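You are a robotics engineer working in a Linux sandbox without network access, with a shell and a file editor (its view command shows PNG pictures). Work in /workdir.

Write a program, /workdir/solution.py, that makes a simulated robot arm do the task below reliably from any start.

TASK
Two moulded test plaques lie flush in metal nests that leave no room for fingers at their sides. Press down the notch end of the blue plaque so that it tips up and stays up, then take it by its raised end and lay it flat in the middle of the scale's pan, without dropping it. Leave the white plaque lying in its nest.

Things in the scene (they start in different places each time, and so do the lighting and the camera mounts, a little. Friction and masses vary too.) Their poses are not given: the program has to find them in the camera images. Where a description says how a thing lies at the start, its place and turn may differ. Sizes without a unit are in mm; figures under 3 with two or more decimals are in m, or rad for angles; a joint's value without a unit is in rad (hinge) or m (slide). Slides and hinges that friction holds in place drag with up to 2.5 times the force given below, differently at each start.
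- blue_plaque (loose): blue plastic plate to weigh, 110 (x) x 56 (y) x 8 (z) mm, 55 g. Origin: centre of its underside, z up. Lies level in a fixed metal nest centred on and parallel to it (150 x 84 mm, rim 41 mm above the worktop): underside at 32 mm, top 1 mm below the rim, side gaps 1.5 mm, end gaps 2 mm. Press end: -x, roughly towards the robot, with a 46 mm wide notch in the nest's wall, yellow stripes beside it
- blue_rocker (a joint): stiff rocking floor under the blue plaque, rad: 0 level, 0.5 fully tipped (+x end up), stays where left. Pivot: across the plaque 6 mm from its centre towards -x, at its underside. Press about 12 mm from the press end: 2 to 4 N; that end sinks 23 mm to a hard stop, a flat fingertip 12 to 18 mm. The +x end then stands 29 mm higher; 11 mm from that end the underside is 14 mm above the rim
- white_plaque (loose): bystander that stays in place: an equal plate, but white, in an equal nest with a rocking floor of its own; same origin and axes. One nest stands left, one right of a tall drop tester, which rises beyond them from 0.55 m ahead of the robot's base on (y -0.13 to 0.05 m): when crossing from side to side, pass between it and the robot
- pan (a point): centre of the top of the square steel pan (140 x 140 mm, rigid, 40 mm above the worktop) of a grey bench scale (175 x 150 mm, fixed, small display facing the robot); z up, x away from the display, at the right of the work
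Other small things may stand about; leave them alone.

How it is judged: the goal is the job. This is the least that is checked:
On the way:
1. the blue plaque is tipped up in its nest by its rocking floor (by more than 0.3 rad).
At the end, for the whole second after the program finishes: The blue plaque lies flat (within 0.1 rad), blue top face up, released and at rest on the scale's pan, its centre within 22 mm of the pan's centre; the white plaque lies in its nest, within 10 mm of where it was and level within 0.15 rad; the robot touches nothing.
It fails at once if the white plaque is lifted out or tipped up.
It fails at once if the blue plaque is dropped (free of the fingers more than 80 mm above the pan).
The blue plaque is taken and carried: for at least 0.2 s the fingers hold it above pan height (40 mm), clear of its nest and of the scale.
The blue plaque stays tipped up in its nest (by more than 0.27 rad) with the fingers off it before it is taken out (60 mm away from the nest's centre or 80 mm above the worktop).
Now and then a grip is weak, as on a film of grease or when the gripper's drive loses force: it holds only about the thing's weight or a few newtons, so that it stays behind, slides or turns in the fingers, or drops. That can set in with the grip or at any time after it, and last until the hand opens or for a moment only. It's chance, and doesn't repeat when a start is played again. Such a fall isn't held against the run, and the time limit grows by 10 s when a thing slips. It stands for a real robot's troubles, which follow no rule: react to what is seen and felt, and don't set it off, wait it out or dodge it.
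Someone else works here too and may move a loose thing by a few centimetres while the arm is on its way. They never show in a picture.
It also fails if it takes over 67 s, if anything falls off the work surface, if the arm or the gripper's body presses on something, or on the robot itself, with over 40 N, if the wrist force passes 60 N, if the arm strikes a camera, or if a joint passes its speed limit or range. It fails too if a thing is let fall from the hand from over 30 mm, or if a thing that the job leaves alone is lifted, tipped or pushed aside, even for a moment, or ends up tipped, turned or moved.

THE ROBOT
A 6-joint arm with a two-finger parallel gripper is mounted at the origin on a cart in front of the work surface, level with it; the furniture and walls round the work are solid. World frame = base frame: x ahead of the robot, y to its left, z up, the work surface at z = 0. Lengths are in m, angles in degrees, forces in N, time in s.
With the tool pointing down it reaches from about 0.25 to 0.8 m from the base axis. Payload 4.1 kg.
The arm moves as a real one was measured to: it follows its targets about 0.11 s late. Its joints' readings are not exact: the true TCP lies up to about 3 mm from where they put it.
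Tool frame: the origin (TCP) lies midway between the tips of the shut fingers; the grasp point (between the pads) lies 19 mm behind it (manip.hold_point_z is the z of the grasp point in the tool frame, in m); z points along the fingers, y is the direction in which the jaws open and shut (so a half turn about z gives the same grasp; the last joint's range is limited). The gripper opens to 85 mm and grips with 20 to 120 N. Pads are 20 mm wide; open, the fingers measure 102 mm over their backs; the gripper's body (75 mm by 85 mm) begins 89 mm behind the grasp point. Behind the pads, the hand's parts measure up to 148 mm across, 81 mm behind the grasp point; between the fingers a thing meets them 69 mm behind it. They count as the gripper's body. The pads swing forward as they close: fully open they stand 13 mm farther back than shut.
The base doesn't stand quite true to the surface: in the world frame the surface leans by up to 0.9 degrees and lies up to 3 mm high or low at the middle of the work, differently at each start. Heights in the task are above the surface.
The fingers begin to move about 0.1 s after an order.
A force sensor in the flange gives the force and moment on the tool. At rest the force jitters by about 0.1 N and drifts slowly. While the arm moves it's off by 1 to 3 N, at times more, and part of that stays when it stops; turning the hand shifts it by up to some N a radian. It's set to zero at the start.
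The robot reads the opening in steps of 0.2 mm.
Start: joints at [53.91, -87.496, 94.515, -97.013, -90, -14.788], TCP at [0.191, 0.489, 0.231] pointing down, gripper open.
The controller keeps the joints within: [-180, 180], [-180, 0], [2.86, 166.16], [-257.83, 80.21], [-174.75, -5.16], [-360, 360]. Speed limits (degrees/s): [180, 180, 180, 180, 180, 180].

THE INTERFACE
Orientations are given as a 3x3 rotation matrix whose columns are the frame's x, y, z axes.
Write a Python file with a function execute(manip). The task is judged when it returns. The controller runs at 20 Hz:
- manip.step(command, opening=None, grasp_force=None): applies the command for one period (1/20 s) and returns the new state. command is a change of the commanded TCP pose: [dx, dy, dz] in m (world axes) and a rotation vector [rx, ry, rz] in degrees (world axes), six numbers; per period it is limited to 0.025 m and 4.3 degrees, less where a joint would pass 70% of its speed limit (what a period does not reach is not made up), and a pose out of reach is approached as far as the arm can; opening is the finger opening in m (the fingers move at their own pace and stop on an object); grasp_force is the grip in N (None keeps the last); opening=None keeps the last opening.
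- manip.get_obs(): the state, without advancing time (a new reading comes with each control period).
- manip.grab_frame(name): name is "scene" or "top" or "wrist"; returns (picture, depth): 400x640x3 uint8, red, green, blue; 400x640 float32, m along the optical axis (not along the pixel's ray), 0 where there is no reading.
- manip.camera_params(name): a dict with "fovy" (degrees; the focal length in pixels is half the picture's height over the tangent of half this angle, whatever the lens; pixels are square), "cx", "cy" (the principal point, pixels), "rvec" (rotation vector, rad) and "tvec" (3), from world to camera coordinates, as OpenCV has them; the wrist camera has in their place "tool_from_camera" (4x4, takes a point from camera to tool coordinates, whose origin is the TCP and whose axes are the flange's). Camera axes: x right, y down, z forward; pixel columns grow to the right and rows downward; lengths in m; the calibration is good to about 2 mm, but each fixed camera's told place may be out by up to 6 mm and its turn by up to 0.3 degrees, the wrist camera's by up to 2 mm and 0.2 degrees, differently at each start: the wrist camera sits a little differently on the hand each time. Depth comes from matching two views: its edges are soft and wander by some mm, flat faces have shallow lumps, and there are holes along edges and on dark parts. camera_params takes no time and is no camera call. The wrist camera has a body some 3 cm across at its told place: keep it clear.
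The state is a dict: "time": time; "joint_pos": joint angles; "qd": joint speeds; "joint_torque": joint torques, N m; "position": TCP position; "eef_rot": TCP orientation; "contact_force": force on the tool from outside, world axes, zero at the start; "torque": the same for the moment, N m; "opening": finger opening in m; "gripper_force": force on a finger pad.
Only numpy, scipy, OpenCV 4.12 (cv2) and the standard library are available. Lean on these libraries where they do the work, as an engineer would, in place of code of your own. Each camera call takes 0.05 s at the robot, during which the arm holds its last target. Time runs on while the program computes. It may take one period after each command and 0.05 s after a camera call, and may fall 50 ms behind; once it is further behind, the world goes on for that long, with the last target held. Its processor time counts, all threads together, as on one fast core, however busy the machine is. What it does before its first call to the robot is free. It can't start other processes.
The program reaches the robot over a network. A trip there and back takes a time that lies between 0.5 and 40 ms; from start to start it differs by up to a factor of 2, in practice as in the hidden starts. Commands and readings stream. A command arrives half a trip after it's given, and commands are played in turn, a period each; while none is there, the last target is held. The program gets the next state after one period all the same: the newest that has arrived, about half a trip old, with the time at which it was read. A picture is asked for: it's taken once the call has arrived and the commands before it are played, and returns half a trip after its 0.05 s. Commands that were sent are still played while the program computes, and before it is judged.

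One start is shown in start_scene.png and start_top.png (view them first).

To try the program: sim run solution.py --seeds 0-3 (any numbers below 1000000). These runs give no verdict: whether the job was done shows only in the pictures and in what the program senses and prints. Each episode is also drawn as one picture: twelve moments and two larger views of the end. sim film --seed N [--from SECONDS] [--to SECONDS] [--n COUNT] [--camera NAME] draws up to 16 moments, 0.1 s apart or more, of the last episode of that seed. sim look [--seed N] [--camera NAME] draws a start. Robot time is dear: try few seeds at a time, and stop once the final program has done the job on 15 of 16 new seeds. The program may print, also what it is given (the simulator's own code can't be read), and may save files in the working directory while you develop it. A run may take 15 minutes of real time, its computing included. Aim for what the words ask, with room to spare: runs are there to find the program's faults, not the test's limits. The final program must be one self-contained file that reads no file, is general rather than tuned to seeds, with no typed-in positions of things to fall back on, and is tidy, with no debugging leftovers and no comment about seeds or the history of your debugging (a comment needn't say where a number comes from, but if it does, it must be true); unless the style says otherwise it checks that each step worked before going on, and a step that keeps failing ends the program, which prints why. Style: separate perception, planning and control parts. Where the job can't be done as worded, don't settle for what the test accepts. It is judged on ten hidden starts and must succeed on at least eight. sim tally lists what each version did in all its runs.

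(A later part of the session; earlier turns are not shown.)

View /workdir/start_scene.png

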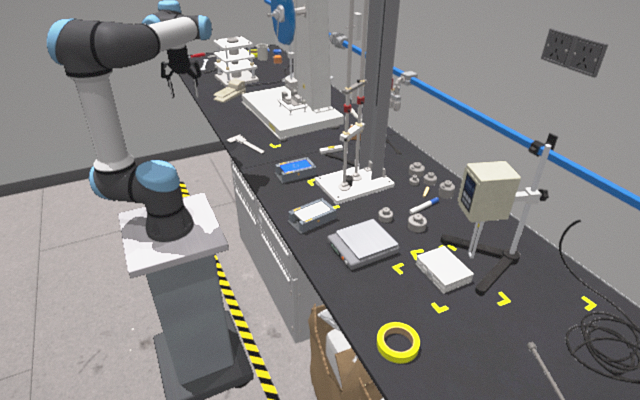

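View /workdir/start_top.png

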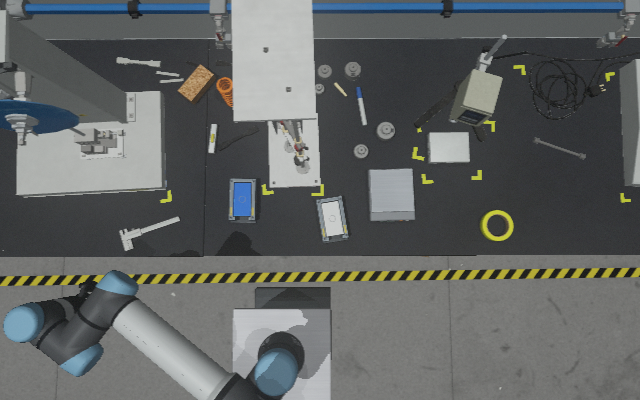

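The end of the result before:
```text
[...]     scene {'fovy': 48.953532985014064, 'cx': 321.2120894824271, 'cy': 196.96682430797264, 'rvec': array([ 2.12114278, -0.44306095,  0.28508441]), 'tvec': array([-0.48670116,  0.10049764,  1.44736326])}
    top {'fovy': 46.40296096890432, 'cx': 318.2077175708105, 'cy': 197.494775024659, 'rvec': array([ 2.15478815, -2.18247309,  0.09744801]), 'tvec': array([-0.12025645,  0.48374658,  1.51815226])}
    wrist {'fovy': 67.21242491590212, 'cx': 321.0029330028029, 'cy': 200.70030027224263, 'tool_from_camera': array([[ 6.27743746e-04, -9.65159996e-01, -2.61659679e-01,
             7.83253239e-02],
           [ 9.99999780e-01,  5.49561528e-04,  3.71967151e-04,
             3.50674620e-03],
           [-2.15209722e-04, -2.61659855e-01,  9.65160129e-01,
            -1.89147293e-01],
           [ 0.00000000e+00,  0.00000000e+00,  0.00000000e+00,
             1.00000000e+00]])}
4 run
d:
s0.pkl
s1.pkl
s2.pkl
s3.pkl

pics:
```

```bash
cd /workdir; cat > v.py <<'E'
import pickle,cv2,numpy as np
rows=[]
for k in range(4):
    D=pickle.load(open(f'd/s{k}.pkl','rb'))
    (im,d),p=D['top']
    c=im[100:290,180:480,::-1]; dd=d[100:290,180:480]
    f=200/np.tan(np.radians(p['fovy'])/2);v,u=np.mgrid[:400,:640]
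    P=np.stack([(u-p['cx'])/f*d,(v-p['cy'])/f*d,d],-1);R=cv2.Rodrigues(p['rvec'])[0];W=(P-p['tvec'])@R
    z=W[100:290,180:480,2]
    dv=cv2.applyColorMap(np.clip((z+.01)/.08*255,0,255).astype(np.uint8),cv2.COLORMAP_JET);dv[dd==0]=0
    rows.append(cv2.resize(np.hstack([c,dv]),None,fx=2.4,fy=2.4,interpolation=cv2.INTER_CUBIC))
cv2.imwrite('a.png',np.vstack(rows))
E
python3 v.py; sim look --seed 1 --camera wrist; ls pics
```

View /workdir/a.png

```text
picture: /workdir/pics/look_1.png
look_1.png
```

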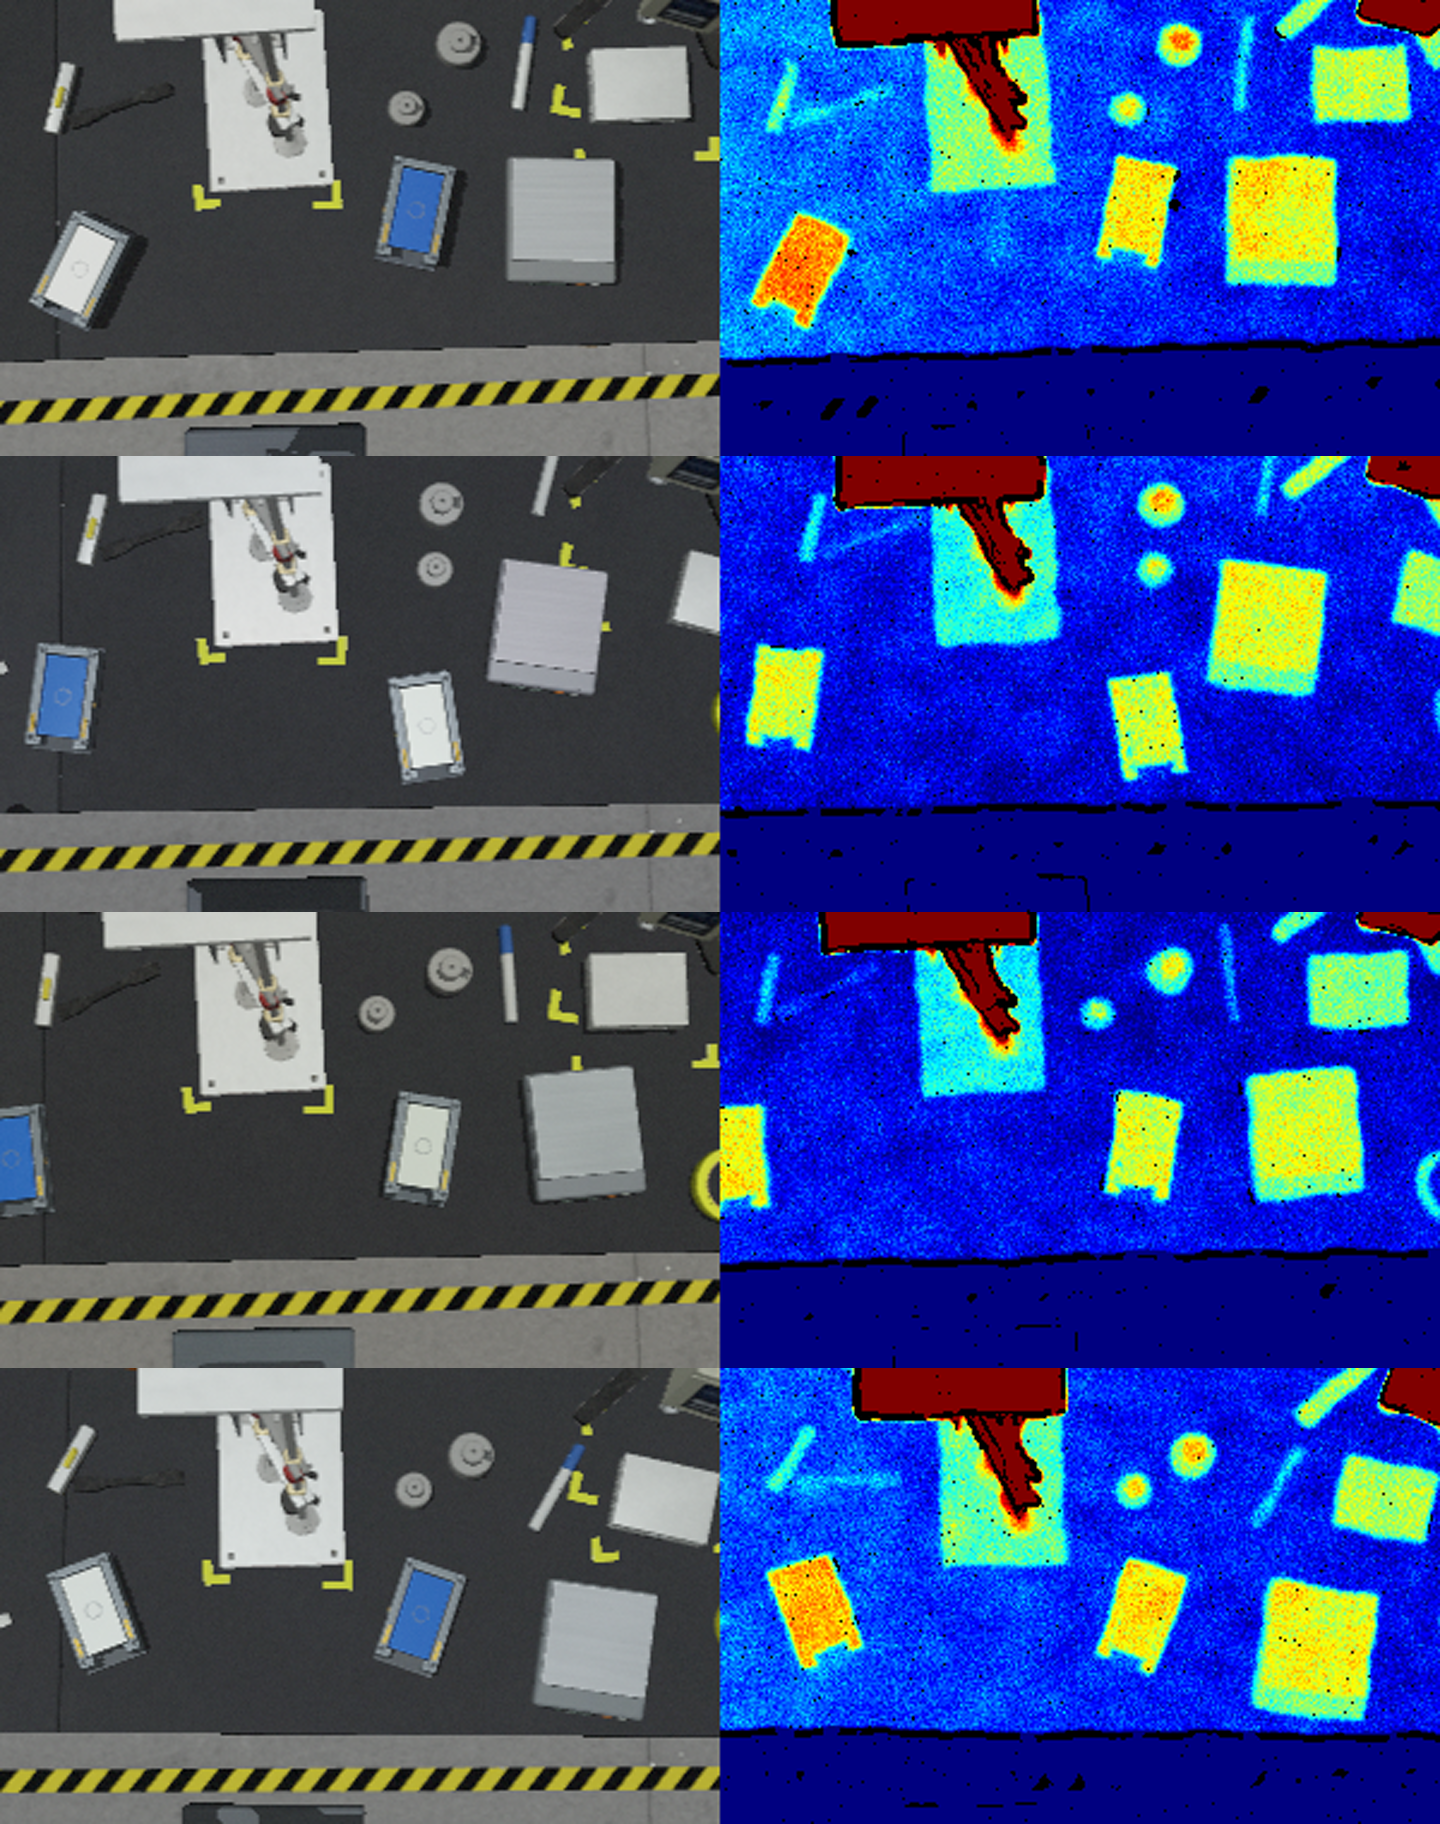

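```bash
cd /workdir; cat > v2.py <<'E'
import pickle,cv2,numpy as np
rows=[]
for k in range(4):
    D=pickle.load(open(f'd/s{k}.pkl','rb'))
    H=np.full((300,500),-1.); 
    for n in ('top','scene'):
        (im,d),p=D[n]
        f=200/np.tan(np.radians(p['fovy'])/2);v,u=np.mgrid[:400,:640]
        P=np.stack([(u-p['cx'])/f*d,(v-p['cy'])/f*d,d],-1);R=cv2.Rodrigues(p['rvec'])[0];W=(P-p['tvec'])@R
        if k==0: print(n,-R.T@p['tvec'])
        hsv=cv2.cvtColor(im,cv2.COLOR_RGB2HSV)
        m=(hsv[...,0]>100)&(hsv[...,0]<120)&(hsv[...,1]>120)&(W[...,2]<.07)&(W[...,2]>.02)&(d>0)&(W[...,0]<.62)
        print(k,n,np.median(W[m],0),np.median(hsv[m],0),m.sum())
        w=W[d>0]; i=((0.9-w[:,0])/.002).astype(int); j=((0.45-w[:,1])/.002).astype(int)
        ok=(i>=0)&(i<300)&(j>=0)&(j<500)&(w[:,2]<.6)
        np.maximum.at(H,(i[ok],j[ok]),w[ok,2])
    H=cv2.dilate(H,np.ones((2,2)))
    dv=cv2.applyColorMap(np.clip((H+.01)/.25*255,0,255).astype(np.uint8),cv2.COLORMAP_JET);dv[H<-.05]=0
    for x in np.arange(.3,.9,.1): cv2.line(dv,(0,int((0.9-x)/.002)),(500,int((0.9-x)/.002)),(255,255,255));
    for y in np.arange(-.5,.45,.1): cv2.line(dv,(int((.45-y)/.002),0),(int((.45-y)/.002),300),(255,255,255) if abs(y)>.01 else (0,0,255))
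    rows.append(dv)
cv2.imwrite('a.png',cv2.resize(np.vstack([np.hstack(rows[:2]),np.hstack(rows[2:])]),None,fx=1.6,fy=1.6))
E
python3 v2.py
```

View /workdir/a.png

```text
top [ 0.33733765 -0.14504509  1.56530015]
0 top [ 0.5167381  -0.23923698  0.04122301] [108. 180. 183.] 578
scene [-0.06448998 -1.25565861  0.89372744]
0 scene [ 0.50419268 -0.24009667  0.04374428] [108. 179. 242.] 345
1 top [0.47768622 0.24337186 0.03659736] [108. 164. 186.] 576
1 scene [0.47358961 0.24430839 0.03781298] [109. 194. 230.] 176
2 top [0.46139769 0.30180923 0.04004353] [107. 188. 182.] 608
2 scene [0.46411468 0.29181612 0.04402655] [108. 191. 240.] 169
3 top [ 0.48690307 -0.2316238   0.04142585] [108. 182. 184.] 606
3 scene [ 0.47792206 -0.23875627  0.05218919] [109. 173. 239.] 349
```

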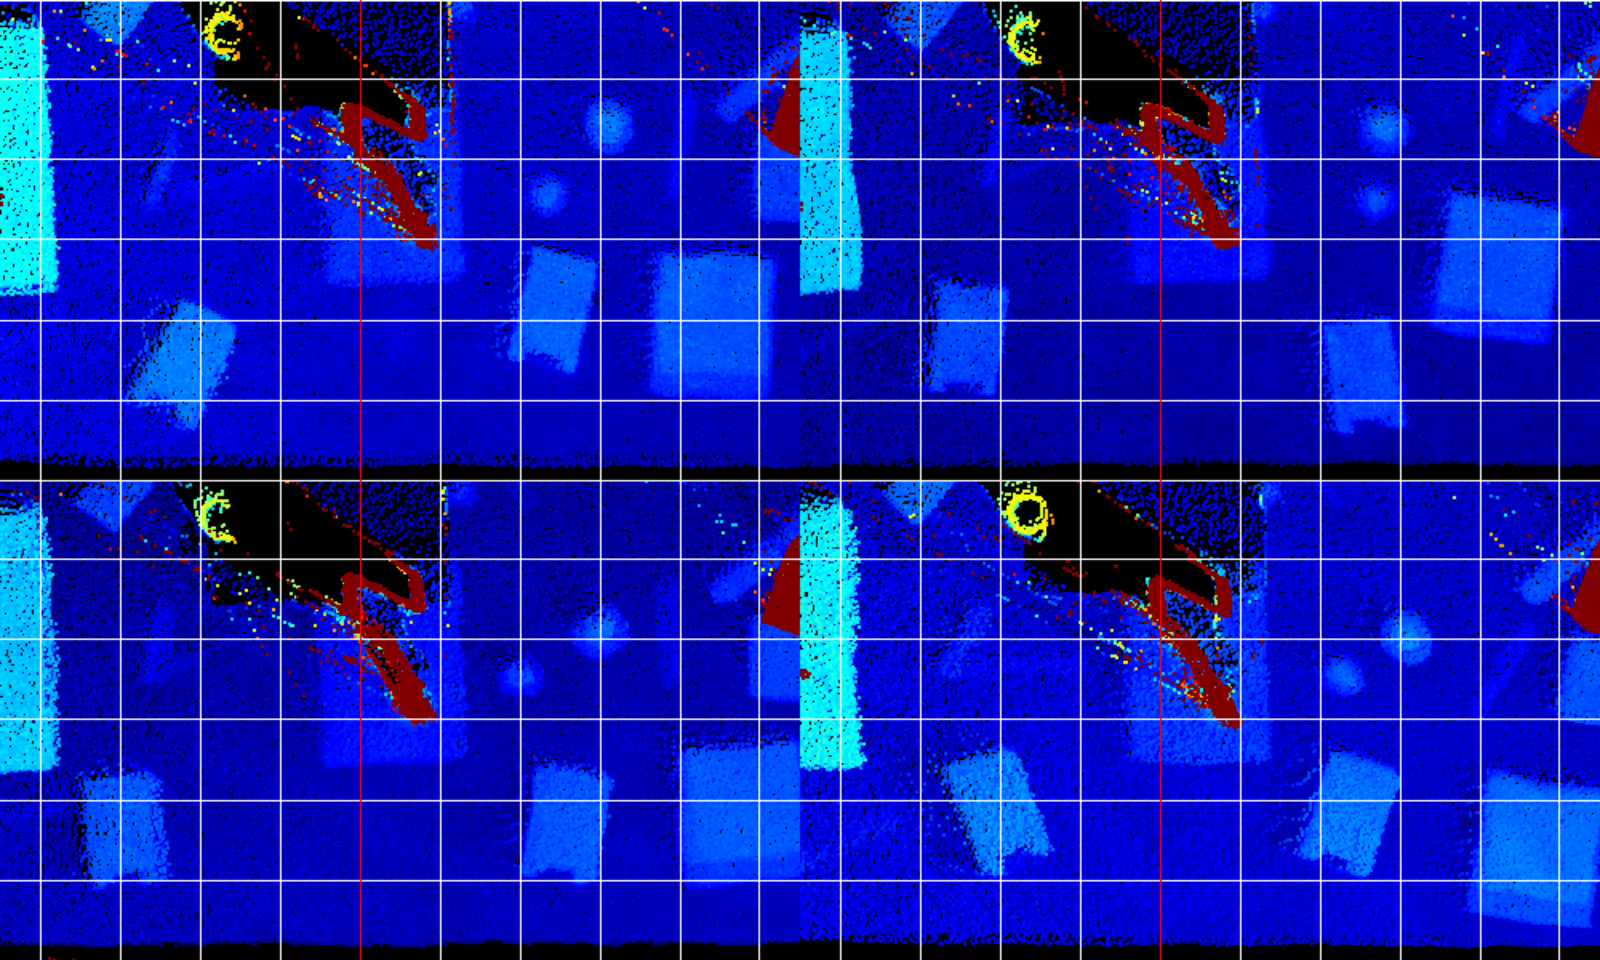

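```bash
cd /workdir; cat > probe2.py <<'E'
import numpy as np, pickle, time, os, cv2
from scipy.spatial.transform import Rotation as Ro
def cloud(m,n,o):
    im,d=m.grab_frame(n);p=m.camera_params(n);o=m.get_obs()
    f=200/np.tan(np.radians(p['fovy'])/2);v,u=np.mgrid[:400,:640]
    P=np.stack([(u-p['cx'])/f*d,(v-p['cy'])/f*d,d],-1)
    if n=='wrist':
        T=p['tool_from_camera'];R=o['eef_rot']@T[:3,:3];t=o['eef_rot']@T[:3,3]+o['position']
    else:
        R=cv2.Rodrigues(p['rvec'])[0].T;t=-R@p['tvec']
    L.append((n,im,d,p,o))
    return im,d,P@R.T+t
def blue(im,d,W):
    hsv=cv2.cvtColor(im,cv2.COLOR_RGB2HSV)
    m=(hsv[...,0]>100)&(hsv[...,0]<118)&(hsv[...,1]>120)&(hsv[...,2]>60)&(W[...,2]<.09)&(W[...,2]>.0)&(d>0)&(W[...,0]<.62)&(W[...,0]>.33)
    n,l,s,_=cv2.connectedComponentsWithStats(m.astype(np.uint8));m=l==1+np.argmax(s[1:,4])
    w=W[m];r=cv2.minAreaRect(w[:,:2].astype(np.float32)*1000)
    a=np.radians(r[2])+(np.pi/2 if r[1][0]<r[1][1] else 0);a=(a+np.pi/2)%np.pi-np.pi/2
    print(r,np.median(w[:,2]))
    return np.array([r[0][0]/1000,r[0][1]/1000,np.median(w[:,2])]),a
L=[]
def execute(m):
    o=m.get_obs();S=dict(p=o['position'].copy(),R=o['eef_rot'].copy())
    def go(p,R,v=.3,w=70,op=None,settle=6,log=False):
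        dp=p-S['p'];rv=Ro.from_matrix(R@S['R'].T).as_rotvec(degrees=True)
        n=int(max(np.linalg.norm(dp)/v,np.linalg.norm(rv)/w,.2)*20*1.4)+1
        s=np.linspace(0,1,n+1);s=s*s*(3-2*s) if not log else s
        for ds in list(np.diff(s))+[0]*settle:
            o=m.step(np.r_[dp*ds,rv*ds],opening=op)
            if log: print('%.2f'%o['time'],np.round(o['position']*1000,1),np.round(o['contact_force'],1),o['opening'],round(o['gripper_force'],1))
        S['p']=p;S['R']=R
        print('at',o['time'],np.round((o['position']-p)*1000,2),Ro.from_matrix(R@o['eef_rot'].T).as_rotvec(degrees=True).round(2),o['joint_pos'].round(0),o['contact_force'].round(1))
        return o
    def rot(a,t=0): return Ro.from_euler('ZY',[a,-t]).as_matrix()@np.diag([-1,1,-1.])
    c,a=blue(*cloud(m,'top',o))
    ex=np.array([np.cos(a),np.sin(a),0]);z=np.array([0,0,1.])
    o=go(c+ex*0+z*.08,rot(a))
    c,a=blue(*cloud(m,'wrist',o));ex=np.array([np.cos(a),np.sin(a),0])
    o=go(c-ex*.041+z*.03,rot(a),op=0,settle=14)
    blue(*cloud(m,'wrist',o))
    go(c-ex*.041+z*.006,rot(a))
    d=np.array([0,0,-.0006,0,0,0]);f0=m.get_obs()['contact_force']
    for i in range(50):
        o=m.step(d);S['p']=S['p']+d[:3];print('%.2f'%o['time'],round((S['p'][2]-c[2])*1000,1),round((o['position'][2]-c[2])*1000,1),(o['contact_force']-f0).round(1))
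        if (o['contact_force']-f0)[2]>15:break
    for i in range(3):
        o=m.step(-d);S['p']=S['p']-d[:3];print('%.2f'%o['time'],round((S['p'][2]-c[2])*1000,1),round((o['position'][2]-c[2])*1000,1),(o['contact_force']-f0).round(1))
    go(c-ex*.041+z*.06,rot(a))
    o=go(c+ex*.0+z*.09,rot(a,.5),op=.085)
    blue(*cloud(m,'wrist',o))
    R=rot(a,.5);piv=c-ex*.006-z*.008;xa=-R[:,0];g=piv+xa*.046
    o=go(g-R[:,2]*.04,R);blue(*cloud(m,'wrist',o))
    o=go(g+R[:,2]*.003,R);cloud(m,'wrist',o)
    for i in range(16):
        o=m.step(np.zeros(6),opening=0,grasp_force=50);print(o['opening'],o['gripper_force'],o['contact_force'].round(1))
    cloud(m,'wrist',o)
    go(S['p']+z*.05,R,v=.1,log=True);cloud(m,'wrist',o)
    o=go(S['p']-z*.02,rot(a));cloud(m,'wrist',o)
    o=go(np.array([.48,-.42,.1]),rot(0));cloud(m,'wrist',o);cloud(m,'top',o);cloud(m,'scene',o)
    pickle.dump(L,open('d/p2.pkl','wb'))
E
sim run probe2.py --seeds 0
python3 - <<'E'
import pickle,cv2,numpy as np
L=pickle.load(open('/workdir/d/p2.pkl','rb'))[1:]
I=[l[1][...,::-1] for l in L]
while len(I)%3:I.append(I[0]*0)
cv2.imwrite('/workdir/a.png',np.vstack([np.hstack(I[i:i+3]) for i in range(0,len(I),3)]))
E
```

View /workdir/a.png

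```text
seed 0: ran (16.03 s)
  peaks (forces smoothed over 0.04 s; joint_speed as a share of its limit): {'wrist_N': 25.11, 'joint_speed': 0.52}
  printed:
    ((486.6467590332031, -231.93997192382812), (57.64067077636719, 110.7539291381836), 71.438720703125) 0.04136735116831636
    at 4.05 [-0.    0.01 -0.01] [-0. -0.  0.] [ -40.  -82.  105. -113.  -90. -201.] [-13.8  -9.3  -0.1]
    ((487.5595397949219, -233.91583251953125), (57.4383544921875, 112.21347045898438), 71.23198699951172) 0.04395468529535293
    at 5.1083 [-0.02  0.01 -0.01] [-0. -0.  0.] [ -42.  -84.  115. -121.  -90. -203.] [-13.6  -9.6   0.4]
    ((467.7281494140625, -227.53457641601562), (57.486507415771484, 71.87373352050781), 71.12509155273438) 0.04414275165340234
    at 5.7583 [-0.02  0.02 -0.  ] [-0. -0.  0.] [ -42.  -82.  117. -125.  -90. -203.] [-13.4  -9.5   0.1]
    5.81 5.4 6.0 [-0.   0.4  0. ]
    5.86 4.8 5.8 [0.1 0.2 0.2]
    5.91 4.2 5.3 [ 0.  -0.   0.2]
    5.96 3.6 4.8 [ 0.1 -0.1 -0. ]
    6.01 3.0 4.2 [-0.   0.4  0.1]
    6.06 2.4 3.6 [0.1 0.3 0.1]
    6.11 1.8 3.0 [-0.   0.3  0. ]
    6.16 1.2 2.4 [-0.1  0.4  0. ]
    6.21 0.6 1.8 [ 0.1 -0.1 -0. ]
    6.26 -0.0 1.2 [-0.  -0.1 -0.1]
    6.31 -0.6 0.6 [-0.2  0.2 -0.1]
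    6.36 -1.2 0.0 [0.2 0.2 0. ]
    6.41 -1.8 -0.6 [-0.2  0.7  3.1]
    6.46 -2.4 -1.1 [-1.   0.5  4.1]
    6.51 -3.0 -1.6 [-1.7  0.4  4.5]
    6.56 -3.6 -2.2 [-1.7  0.2  4.3]
    6.61 -4.2 -2.8 [-1.6  0.8  4.4]
    6.66 -4.8 -3.4 [-1.5  1.1  4.7]
    6.71 -5.4 -4.0 [-1.8  1.2  4.5]
    6.76 -6.0 -4.6 [-2.3  1.   4.6]
    6.81 -6.6 -5.2 [-2.4  0.7  4.3]
    6.86 -7.2 -5.8 [-2.7  1.1  4.3]
    6.91 -7.8 -6.5 [-2.9  1.4  4.6]
    6.96 -8.4 -7.0 [-2.9  1.   4.4]
    7.01 -9.0 -7.7 [-2.9  0.9  4.3]
    7.06 -9.6 -8.3 [-3.   1.   4.1]
    7.11 -10.2 -8.9 [-3.2  1.4  4.1]
    7.16 -10.8 -9.5 [-2.6  1.4  4.6]
    7.21 -11.4 -10.1 [-2.6  1.3  4. ]
    7.26 -12.0 -10.7 [-2.2  1.1  3.7]
    7.31 -12.6 -11.3 [-1.5  0.7  3.6]
    7.36 -13.2 -11.9 [-1.4  0.5  3.7]
    7.41 -13.8 -12.4 [-3.1  1.6  9.7]
    7.46 -14.4 -12.7 [-6.1  3.8 17.8]
    7.51 -13.8 -13.0 [-8.6  6.  24.5]
    7.56 -13.2 -12.9 [-8.   5.6 22.8]
    7.61 -12.6 -12.7 [-6.2  4.4 16.3]
    at 8.2583 [ 0.03 -0.01  0.01] [ 0.01  0.01 -0.  ] [ -42.  -86.  112. -116.  -90. -203.] [-13.1  -9.4  -0.1]
    at 9.1583 [-0.04  0.01 -0.01] [-0.   -0.01  0.  ] [ -48.  -96.  130. -150.  -76. -206.] [-12.2 -10.2  -5.5]
    ((487.6045227050781, -234.10165405273438), (58.55258560180664, 123.82340240478516), 69.64816284179688) 0.041485570534034164
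    at 9.8083 [-0.04  0.04 -0.04] [-0.01 -0.01 -0.  ] [ -47.  -89.  132. -159.  -77. -205.] [-12.  -10.6  -4.9]
    ((508.37994384765625, -242.13864135742188), (62.37208938598633, 168.80975341796875), 72.03003692626953) 0.04059800453942816
    at 10.4667 [-0.05  0.05 -0.06] [-0.01 -0.01 -0.  ] [ -46.  -81.  131. -166.  -78. -204.] [-11.7  -9.6  -4.7]
    0.085078 0.0 [-12.  -10.   -4.9]
    0.085078 0.0 [-11.9  -9.8  -4.7]
    0.079104 0.0 [-11.6  -9.8  -5. ]
    0.071688 0.0 [-11.7  -9.9  -5. ]
    0.064066 0.0 [-11.8  -9.7  -4.9]
    0.05665 0.1320061180740595 [-11.9  -9.7  -5. ]
    0.051912 53.058228499721736 [-12.5  -9.3  -1.6]
    0.051912 52.953938911668956 [-11.9  -9.6  -2.4]
    0.051912 52.95572288101539 [-12.1  -9.5  -2.2]
    0.051912 52.95575018506497 [-12.   -9.6  -2.5]
    0.051912 52.95567378401756 [-12.   -9.4  -2.4]
    0.051912 52.95585157815367 [-12.2  -9.6  -2.4]
    0.051912 52.955973444040865 [-12.2  -9.6  -2.3]
    0.051912 52.95594148803502 [-12.2  -9.4  -2.7]
    0.051912 52.95607847627252 [-12.   -9.5  -2.4]
    0.051912 52.95597360469401 [-12.2  -9.7  -2.5]
    11.42 [ 521.6 -245.5   55.7] [-11.5 -10.4  -4. ] 0.051912 52.9
    11.47 [ 521.4 -245.4   56.7] [-12.5  -9.8  -6.7] 0.051912 52.8
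    11.52 [ 521.3 -245.4   59. ] [-11.8  -9.9  -6.4] 0.051912 52.7
    11.57 [ 521.4 -245.4   62.1] [-11.8  -9.7  -6.3] 0.051912 52.7
    11.62 [ 521.4 -245.4   65.3] [-12.2 -10.2  -5.9] 0.051912 52.7
    11.67 [ 521.4 -245.4   68.7] [-11.8 -10.5  -5.9] 0.051912 52.7
    11.72 [ 521.4 -245.4   72. ] [-11.4 -10.3  -5.9] 0.051912 52.7
    11.77 [ 521.4 -245.4   75.4] [-11.9 -10.3  -6.1] 0.051912 52.7
    11.82 [ 521.5 -245.4   78.7] [-11.9 -10.2  -6.2] 0.051912 52.7
    11.87 [ 521.5 -245.4   82. ] [-12.4 -10.1  -6.3] 0.051912 52.7
    11.92 [ 521.5 -245.4   85.4] [-10.8  -9.9  -5.7] 0.051912 52.7
    11.97 [ 521.5 -245.4   88.7] [-11.6 -10.   -6.5] 0.051912 52.7
    12.02 [ 521.4 -245.4   92. ] [-11.8 -10.8  -6.7] 0.051912 52.7
    12.07 [ 521.5 -245.4   95.4] [-11.3 -10.2  -6.3] 0.051912 52.7
    12.12 [ 521.4 -245.4   98.7] [-11.3 -10.   -5.9] 0.051912 52.7
    12.17 [ 521.5 -245.4  102. ] [-11.9 -10.1  -6. ] 0.051912 52.7
    12.22 [ 521.6 -245.5  104.2] [-12.   -9.9  -5.3] 0.051912 52.7
    12.27 [ 521.5 -245.5  105. ] [-12.3  -9.9  -5.8] 0.051912 52.7
    12.32 [ 521.5 -245.5  105.3] [-12.   -9.5  -6. ] 0.051912 52.7
    12.37 [ 521.5 -245.4  105.3] [-11.9  -9.5  -5.8] 0.051912 52.7
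    12.42 [ 521.5 -245.4  105.4] [-12.3  -9.5  -6.1] 0.051912 52.7
    at 12.4167 [-0.01  0.01 -0.02] [0. 0. 0.] [ -46.  -87.  128. -157.  -78. -204.] [-12.3  -9.5  -6.1]
    at 13.3667 [ 0.    0.02 -0.08] [-0.    0.01  0.  ] [ -39.  -75.  102. -117.  -90. -200.] [-14.   -9.6  -0.2]
    at 14.575 [-0.04  0.02 -0.07] [-0.01 -0.    0.01] [ -53.  -68.   90. -112.  -90. -233.] [-13.2 -13.1  -0.3]
seed 0 drawn, picture: /workdir/pics/film_5_0.png
1 run
```

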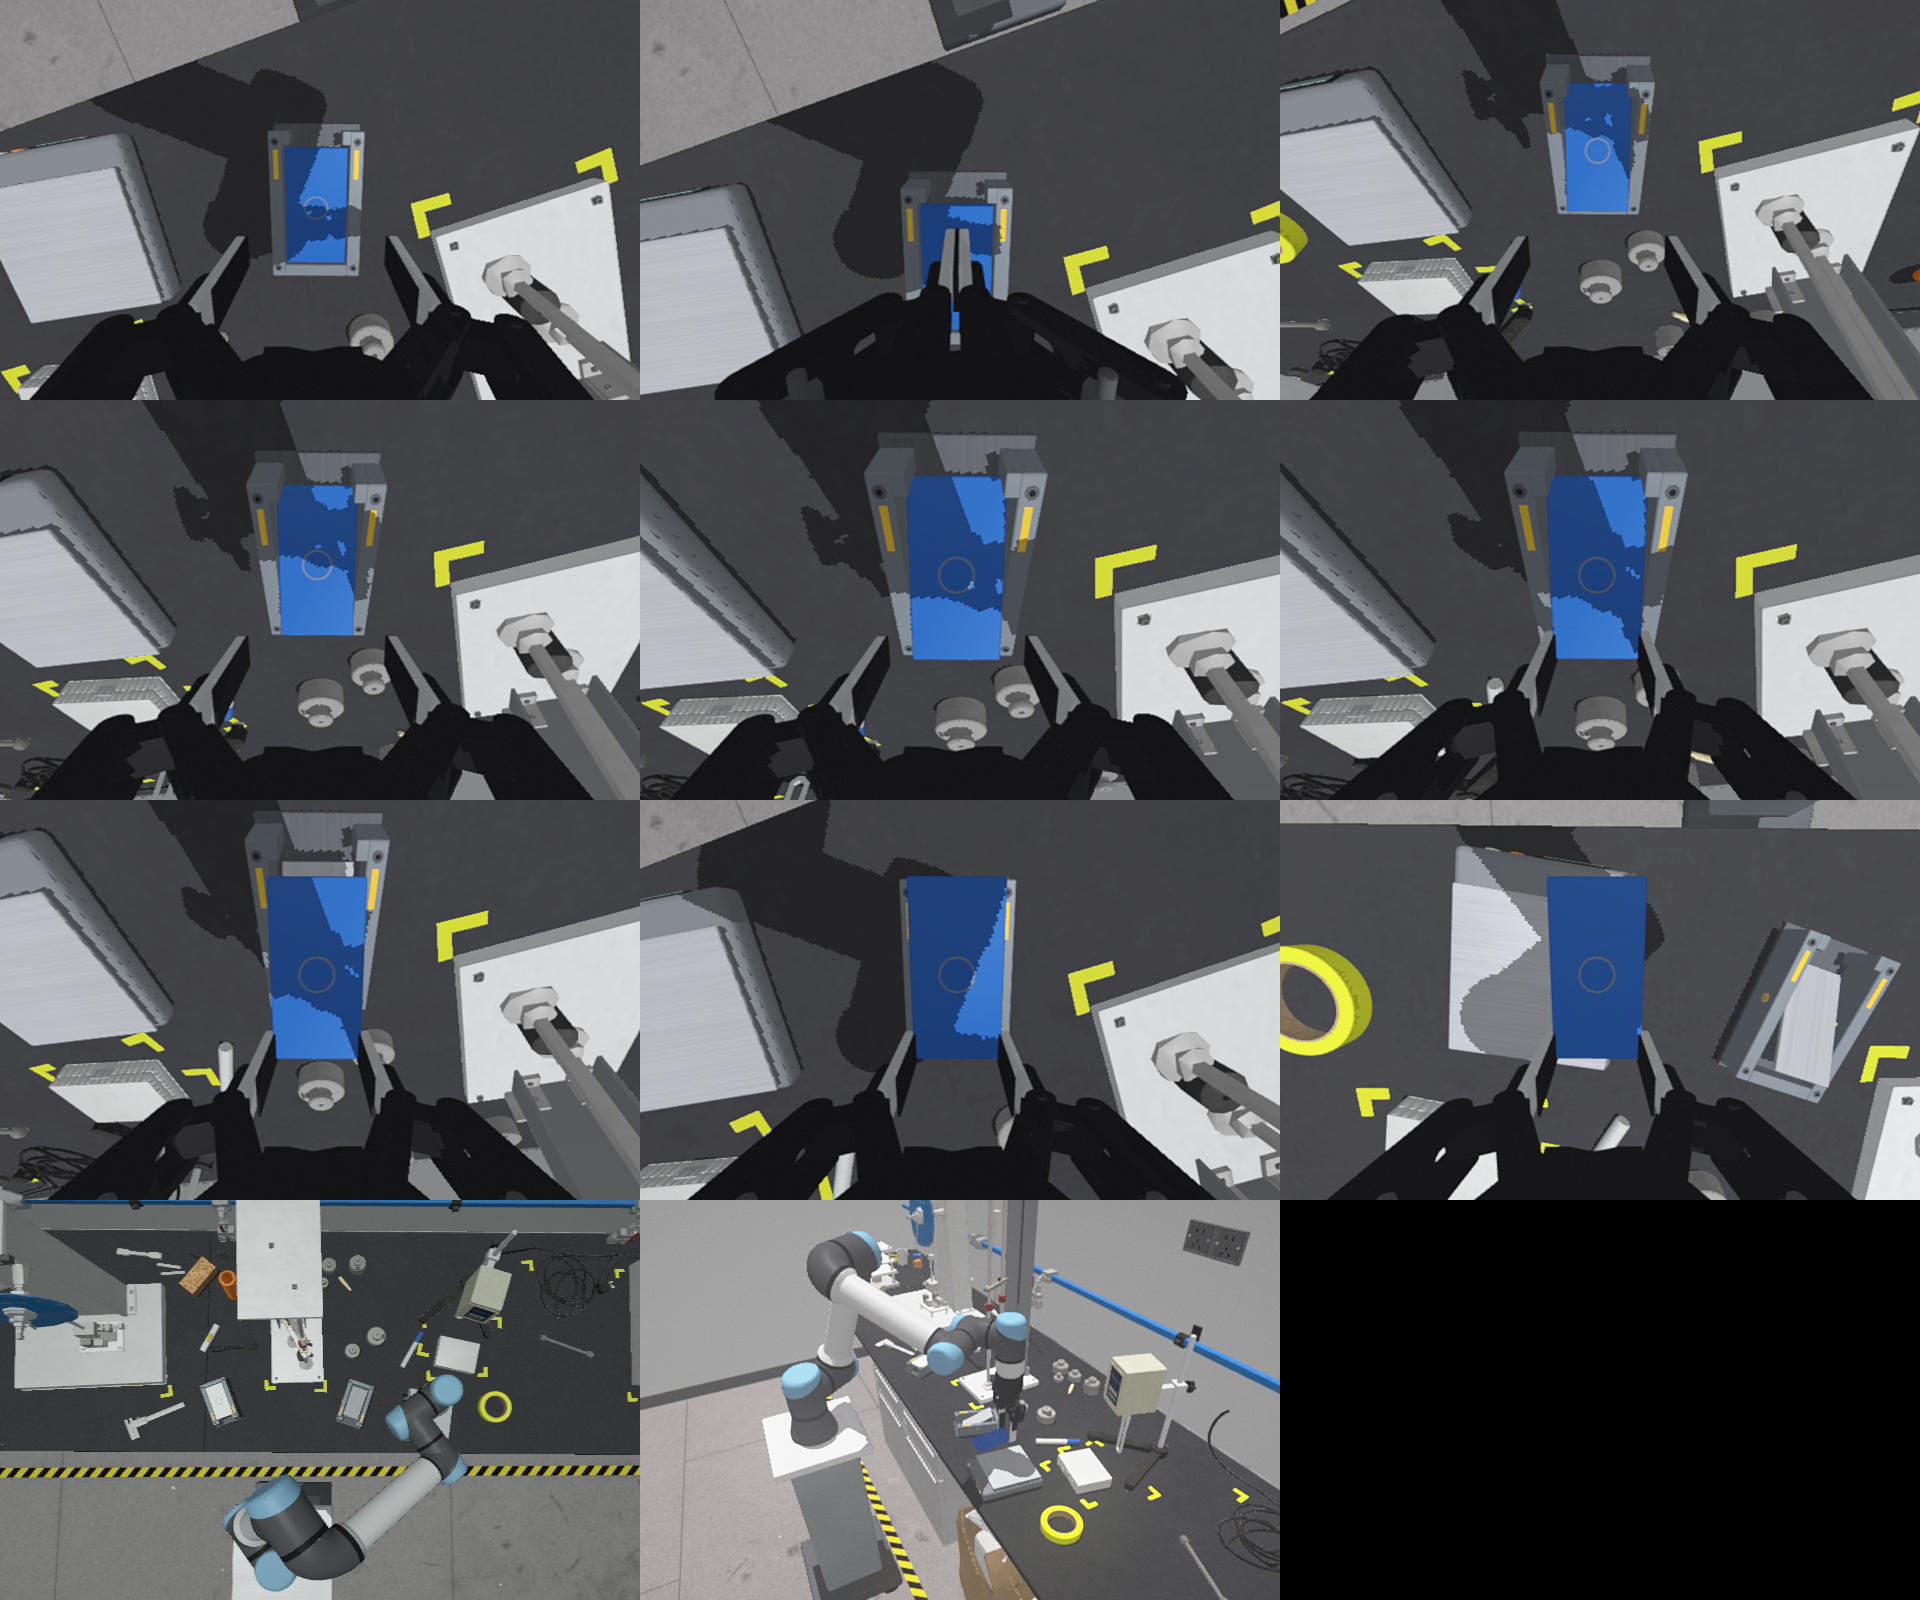

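```bash
cd /workdir; cat > v3.py <<'E'
import pickle,cv2,numpy as np
L=pickle.load(open('/workdir/d/p2.pkl','rb'))
I=[]
for n,im,d,p,o in L:
    if n!='wrist':continue
    f=200/np.tan(np.radians(p['fovy'])/2);v,u=np.mgrid[:400,:640]
    P=np.stack([(u-p['cx'])/f*d,(v-p['cy'])/f*d,d],-1)
    T=p['tool_from_camera'];Pt=P@T[:3,:3].T+T[:3,3];W=Pt@o['eef_rot'].T+o['position']
    hsv=cv2.cvtColor(im,cv2.COLOR_RGB2HSV)
    m=(hsv[...,0]>100)&(hsv[...,0]<118)&(hsv[...,1]>120)&(hsv[...,2]>60)
    k,l,s,_=cv2.connectedComponentsWithStats(m.astype(np.uint8));m=l==1+np.argmax(s[1:,4])
    e=cv2.erode(m.astype(np.uint8),np.ones((9,9)))>0;e&=d>0
    w=W[e];c=w.mean(0);_,sv,Vt=np.linalg.svd(w-c,full_matrices=False);nn=Vt[2]*np.sign(Vt[2,2])
    nt=o['eef_rot'].T@nn;ct=o['eef_rot'].T@(c-o['position'])
    print(c.round(4),nn.round(3),'tilt %.3f'%np.arccos(nn[2]),'rms %.2f'%(sv[2]/np.sqrt(len(w))*1000),'tool n',nt.round(3),'z@tcp %.1f'%(1000*(ct@nt)/nt[2]),np.percentile(hsv[e],[1,99],axis=0).tolist(), (d[m]>0).mean().round(2))
    r=(W-c)@nn
    dv=cv2.applyColorMap(np.clip((r+.006)/.012*255,0,255).astype(np.uint8),cv2.COLORMAP_JET);dv[d==0]=0;I.append(dv)
cv2.imwrite('/workdir/a.png',np.vstack([np.hstack(I[i:i+3]) for i in range(0,9,3)]))
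cv2.imwrite('/workdir/b.png',cv2.resize(np.hstack([L[6][1][40:330,220:420,::-1],L[8][1][40:330,220:420,::-1]]),None,fx=3.5,fy=3.5,interpolation=cv2.INTER_CUBIC))
E
python3 v3.py
```

View /workdir/a.png

View /workdir/b.png

```text
[ 0.4831 -0.232   0.044 ] [-0.004 -0.002  1.   ] tilt 0.005 rms 0.68 tool n [ 0.004 -0.003 -1.   ] z@tcp 77.3 [[107.0, 178.0, 117.0], [110.0, 202.0, 209.0]] 0.99
[ 0.4514 -0.2214  0.0442] [-0.003 -0.004  1.   ] tilt 0.005 rms 0.62 tool n [ 0.002 -0.005 -1.   ] z@tcp 29.8 [[107.0, 188.0, 117.0], [109.0, 204.0, 208.0]] 0.98
[ 0.4751 -0.2294  0.0431] [-0.459  0.15   0.876] tilt 0.504 rms 0.71 tool n [ 0.004 -0.006 -1.   ] z@tcp 73.2 [[107.0, 179.0, 123.0], [109.0, 195.0, 207.0]] 1.0
[ 0.4746 -0.229   0.0428] [-0.459  0.149  0.876] tilt 0.504 rms 0.66 tool n [ 0.004 -0.007 -1.   ] z@tcp 30.1 [[107.0, 177.0, 123.0], [109.0, 196.0, 208.0]] 0.99
[ 0.4735 -0.2284  0.0421] [-0.459  0.15   0.876] tilt 0.504 rms 0.65 tool n [ 0.004 -0.006 -1.   ] z@tcp -12.9 [[107.0, 177.0, 123.0], [109.0, 197.0, 209.0]] 1.0
[ 0.4732 -0.2282  0.0419] [-0.442  0.143  0.885] tilt 0.484 rms 0.64 tool n [-0.017 -0.007 -1.   ] z@tcp -11.8 [[107.0, 178.0, 122.0], [109.0, 199.0, 209.0]] 0.99
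[ 0.4735 -0.2282  0.0906] [-0.46   0.149  0.875] tilt 0.504 rms 0.64 tool n [ 0.004 -0.007 -1.   ] z@tcp -11.7 [[107.0, 178.0, 122.0], [109.0, 198.0, 208.0]] 0.99
[ 0.4725 -0.2279  0.0968] [-0.007 -0.005  1.   ] tilt 0.008 rms 0.64 tool n [ 0.005 -0.007 -1.   ] z@tcp -11.7 [[107.0, 177.0, 118.0], [109.0, 201.0, 210.0]] 0.99
[ 0.4279 -0.4189  0.1114] [-0.005 -0.007  1.   ] tilt 0.008 rms 0.65 tool n [ 0.005 -0.007 -1.   ] z@tcp -11.7 [[108.0, 183.0, 134.0], [109.0, 198.0, 140.0]] 0.99
```

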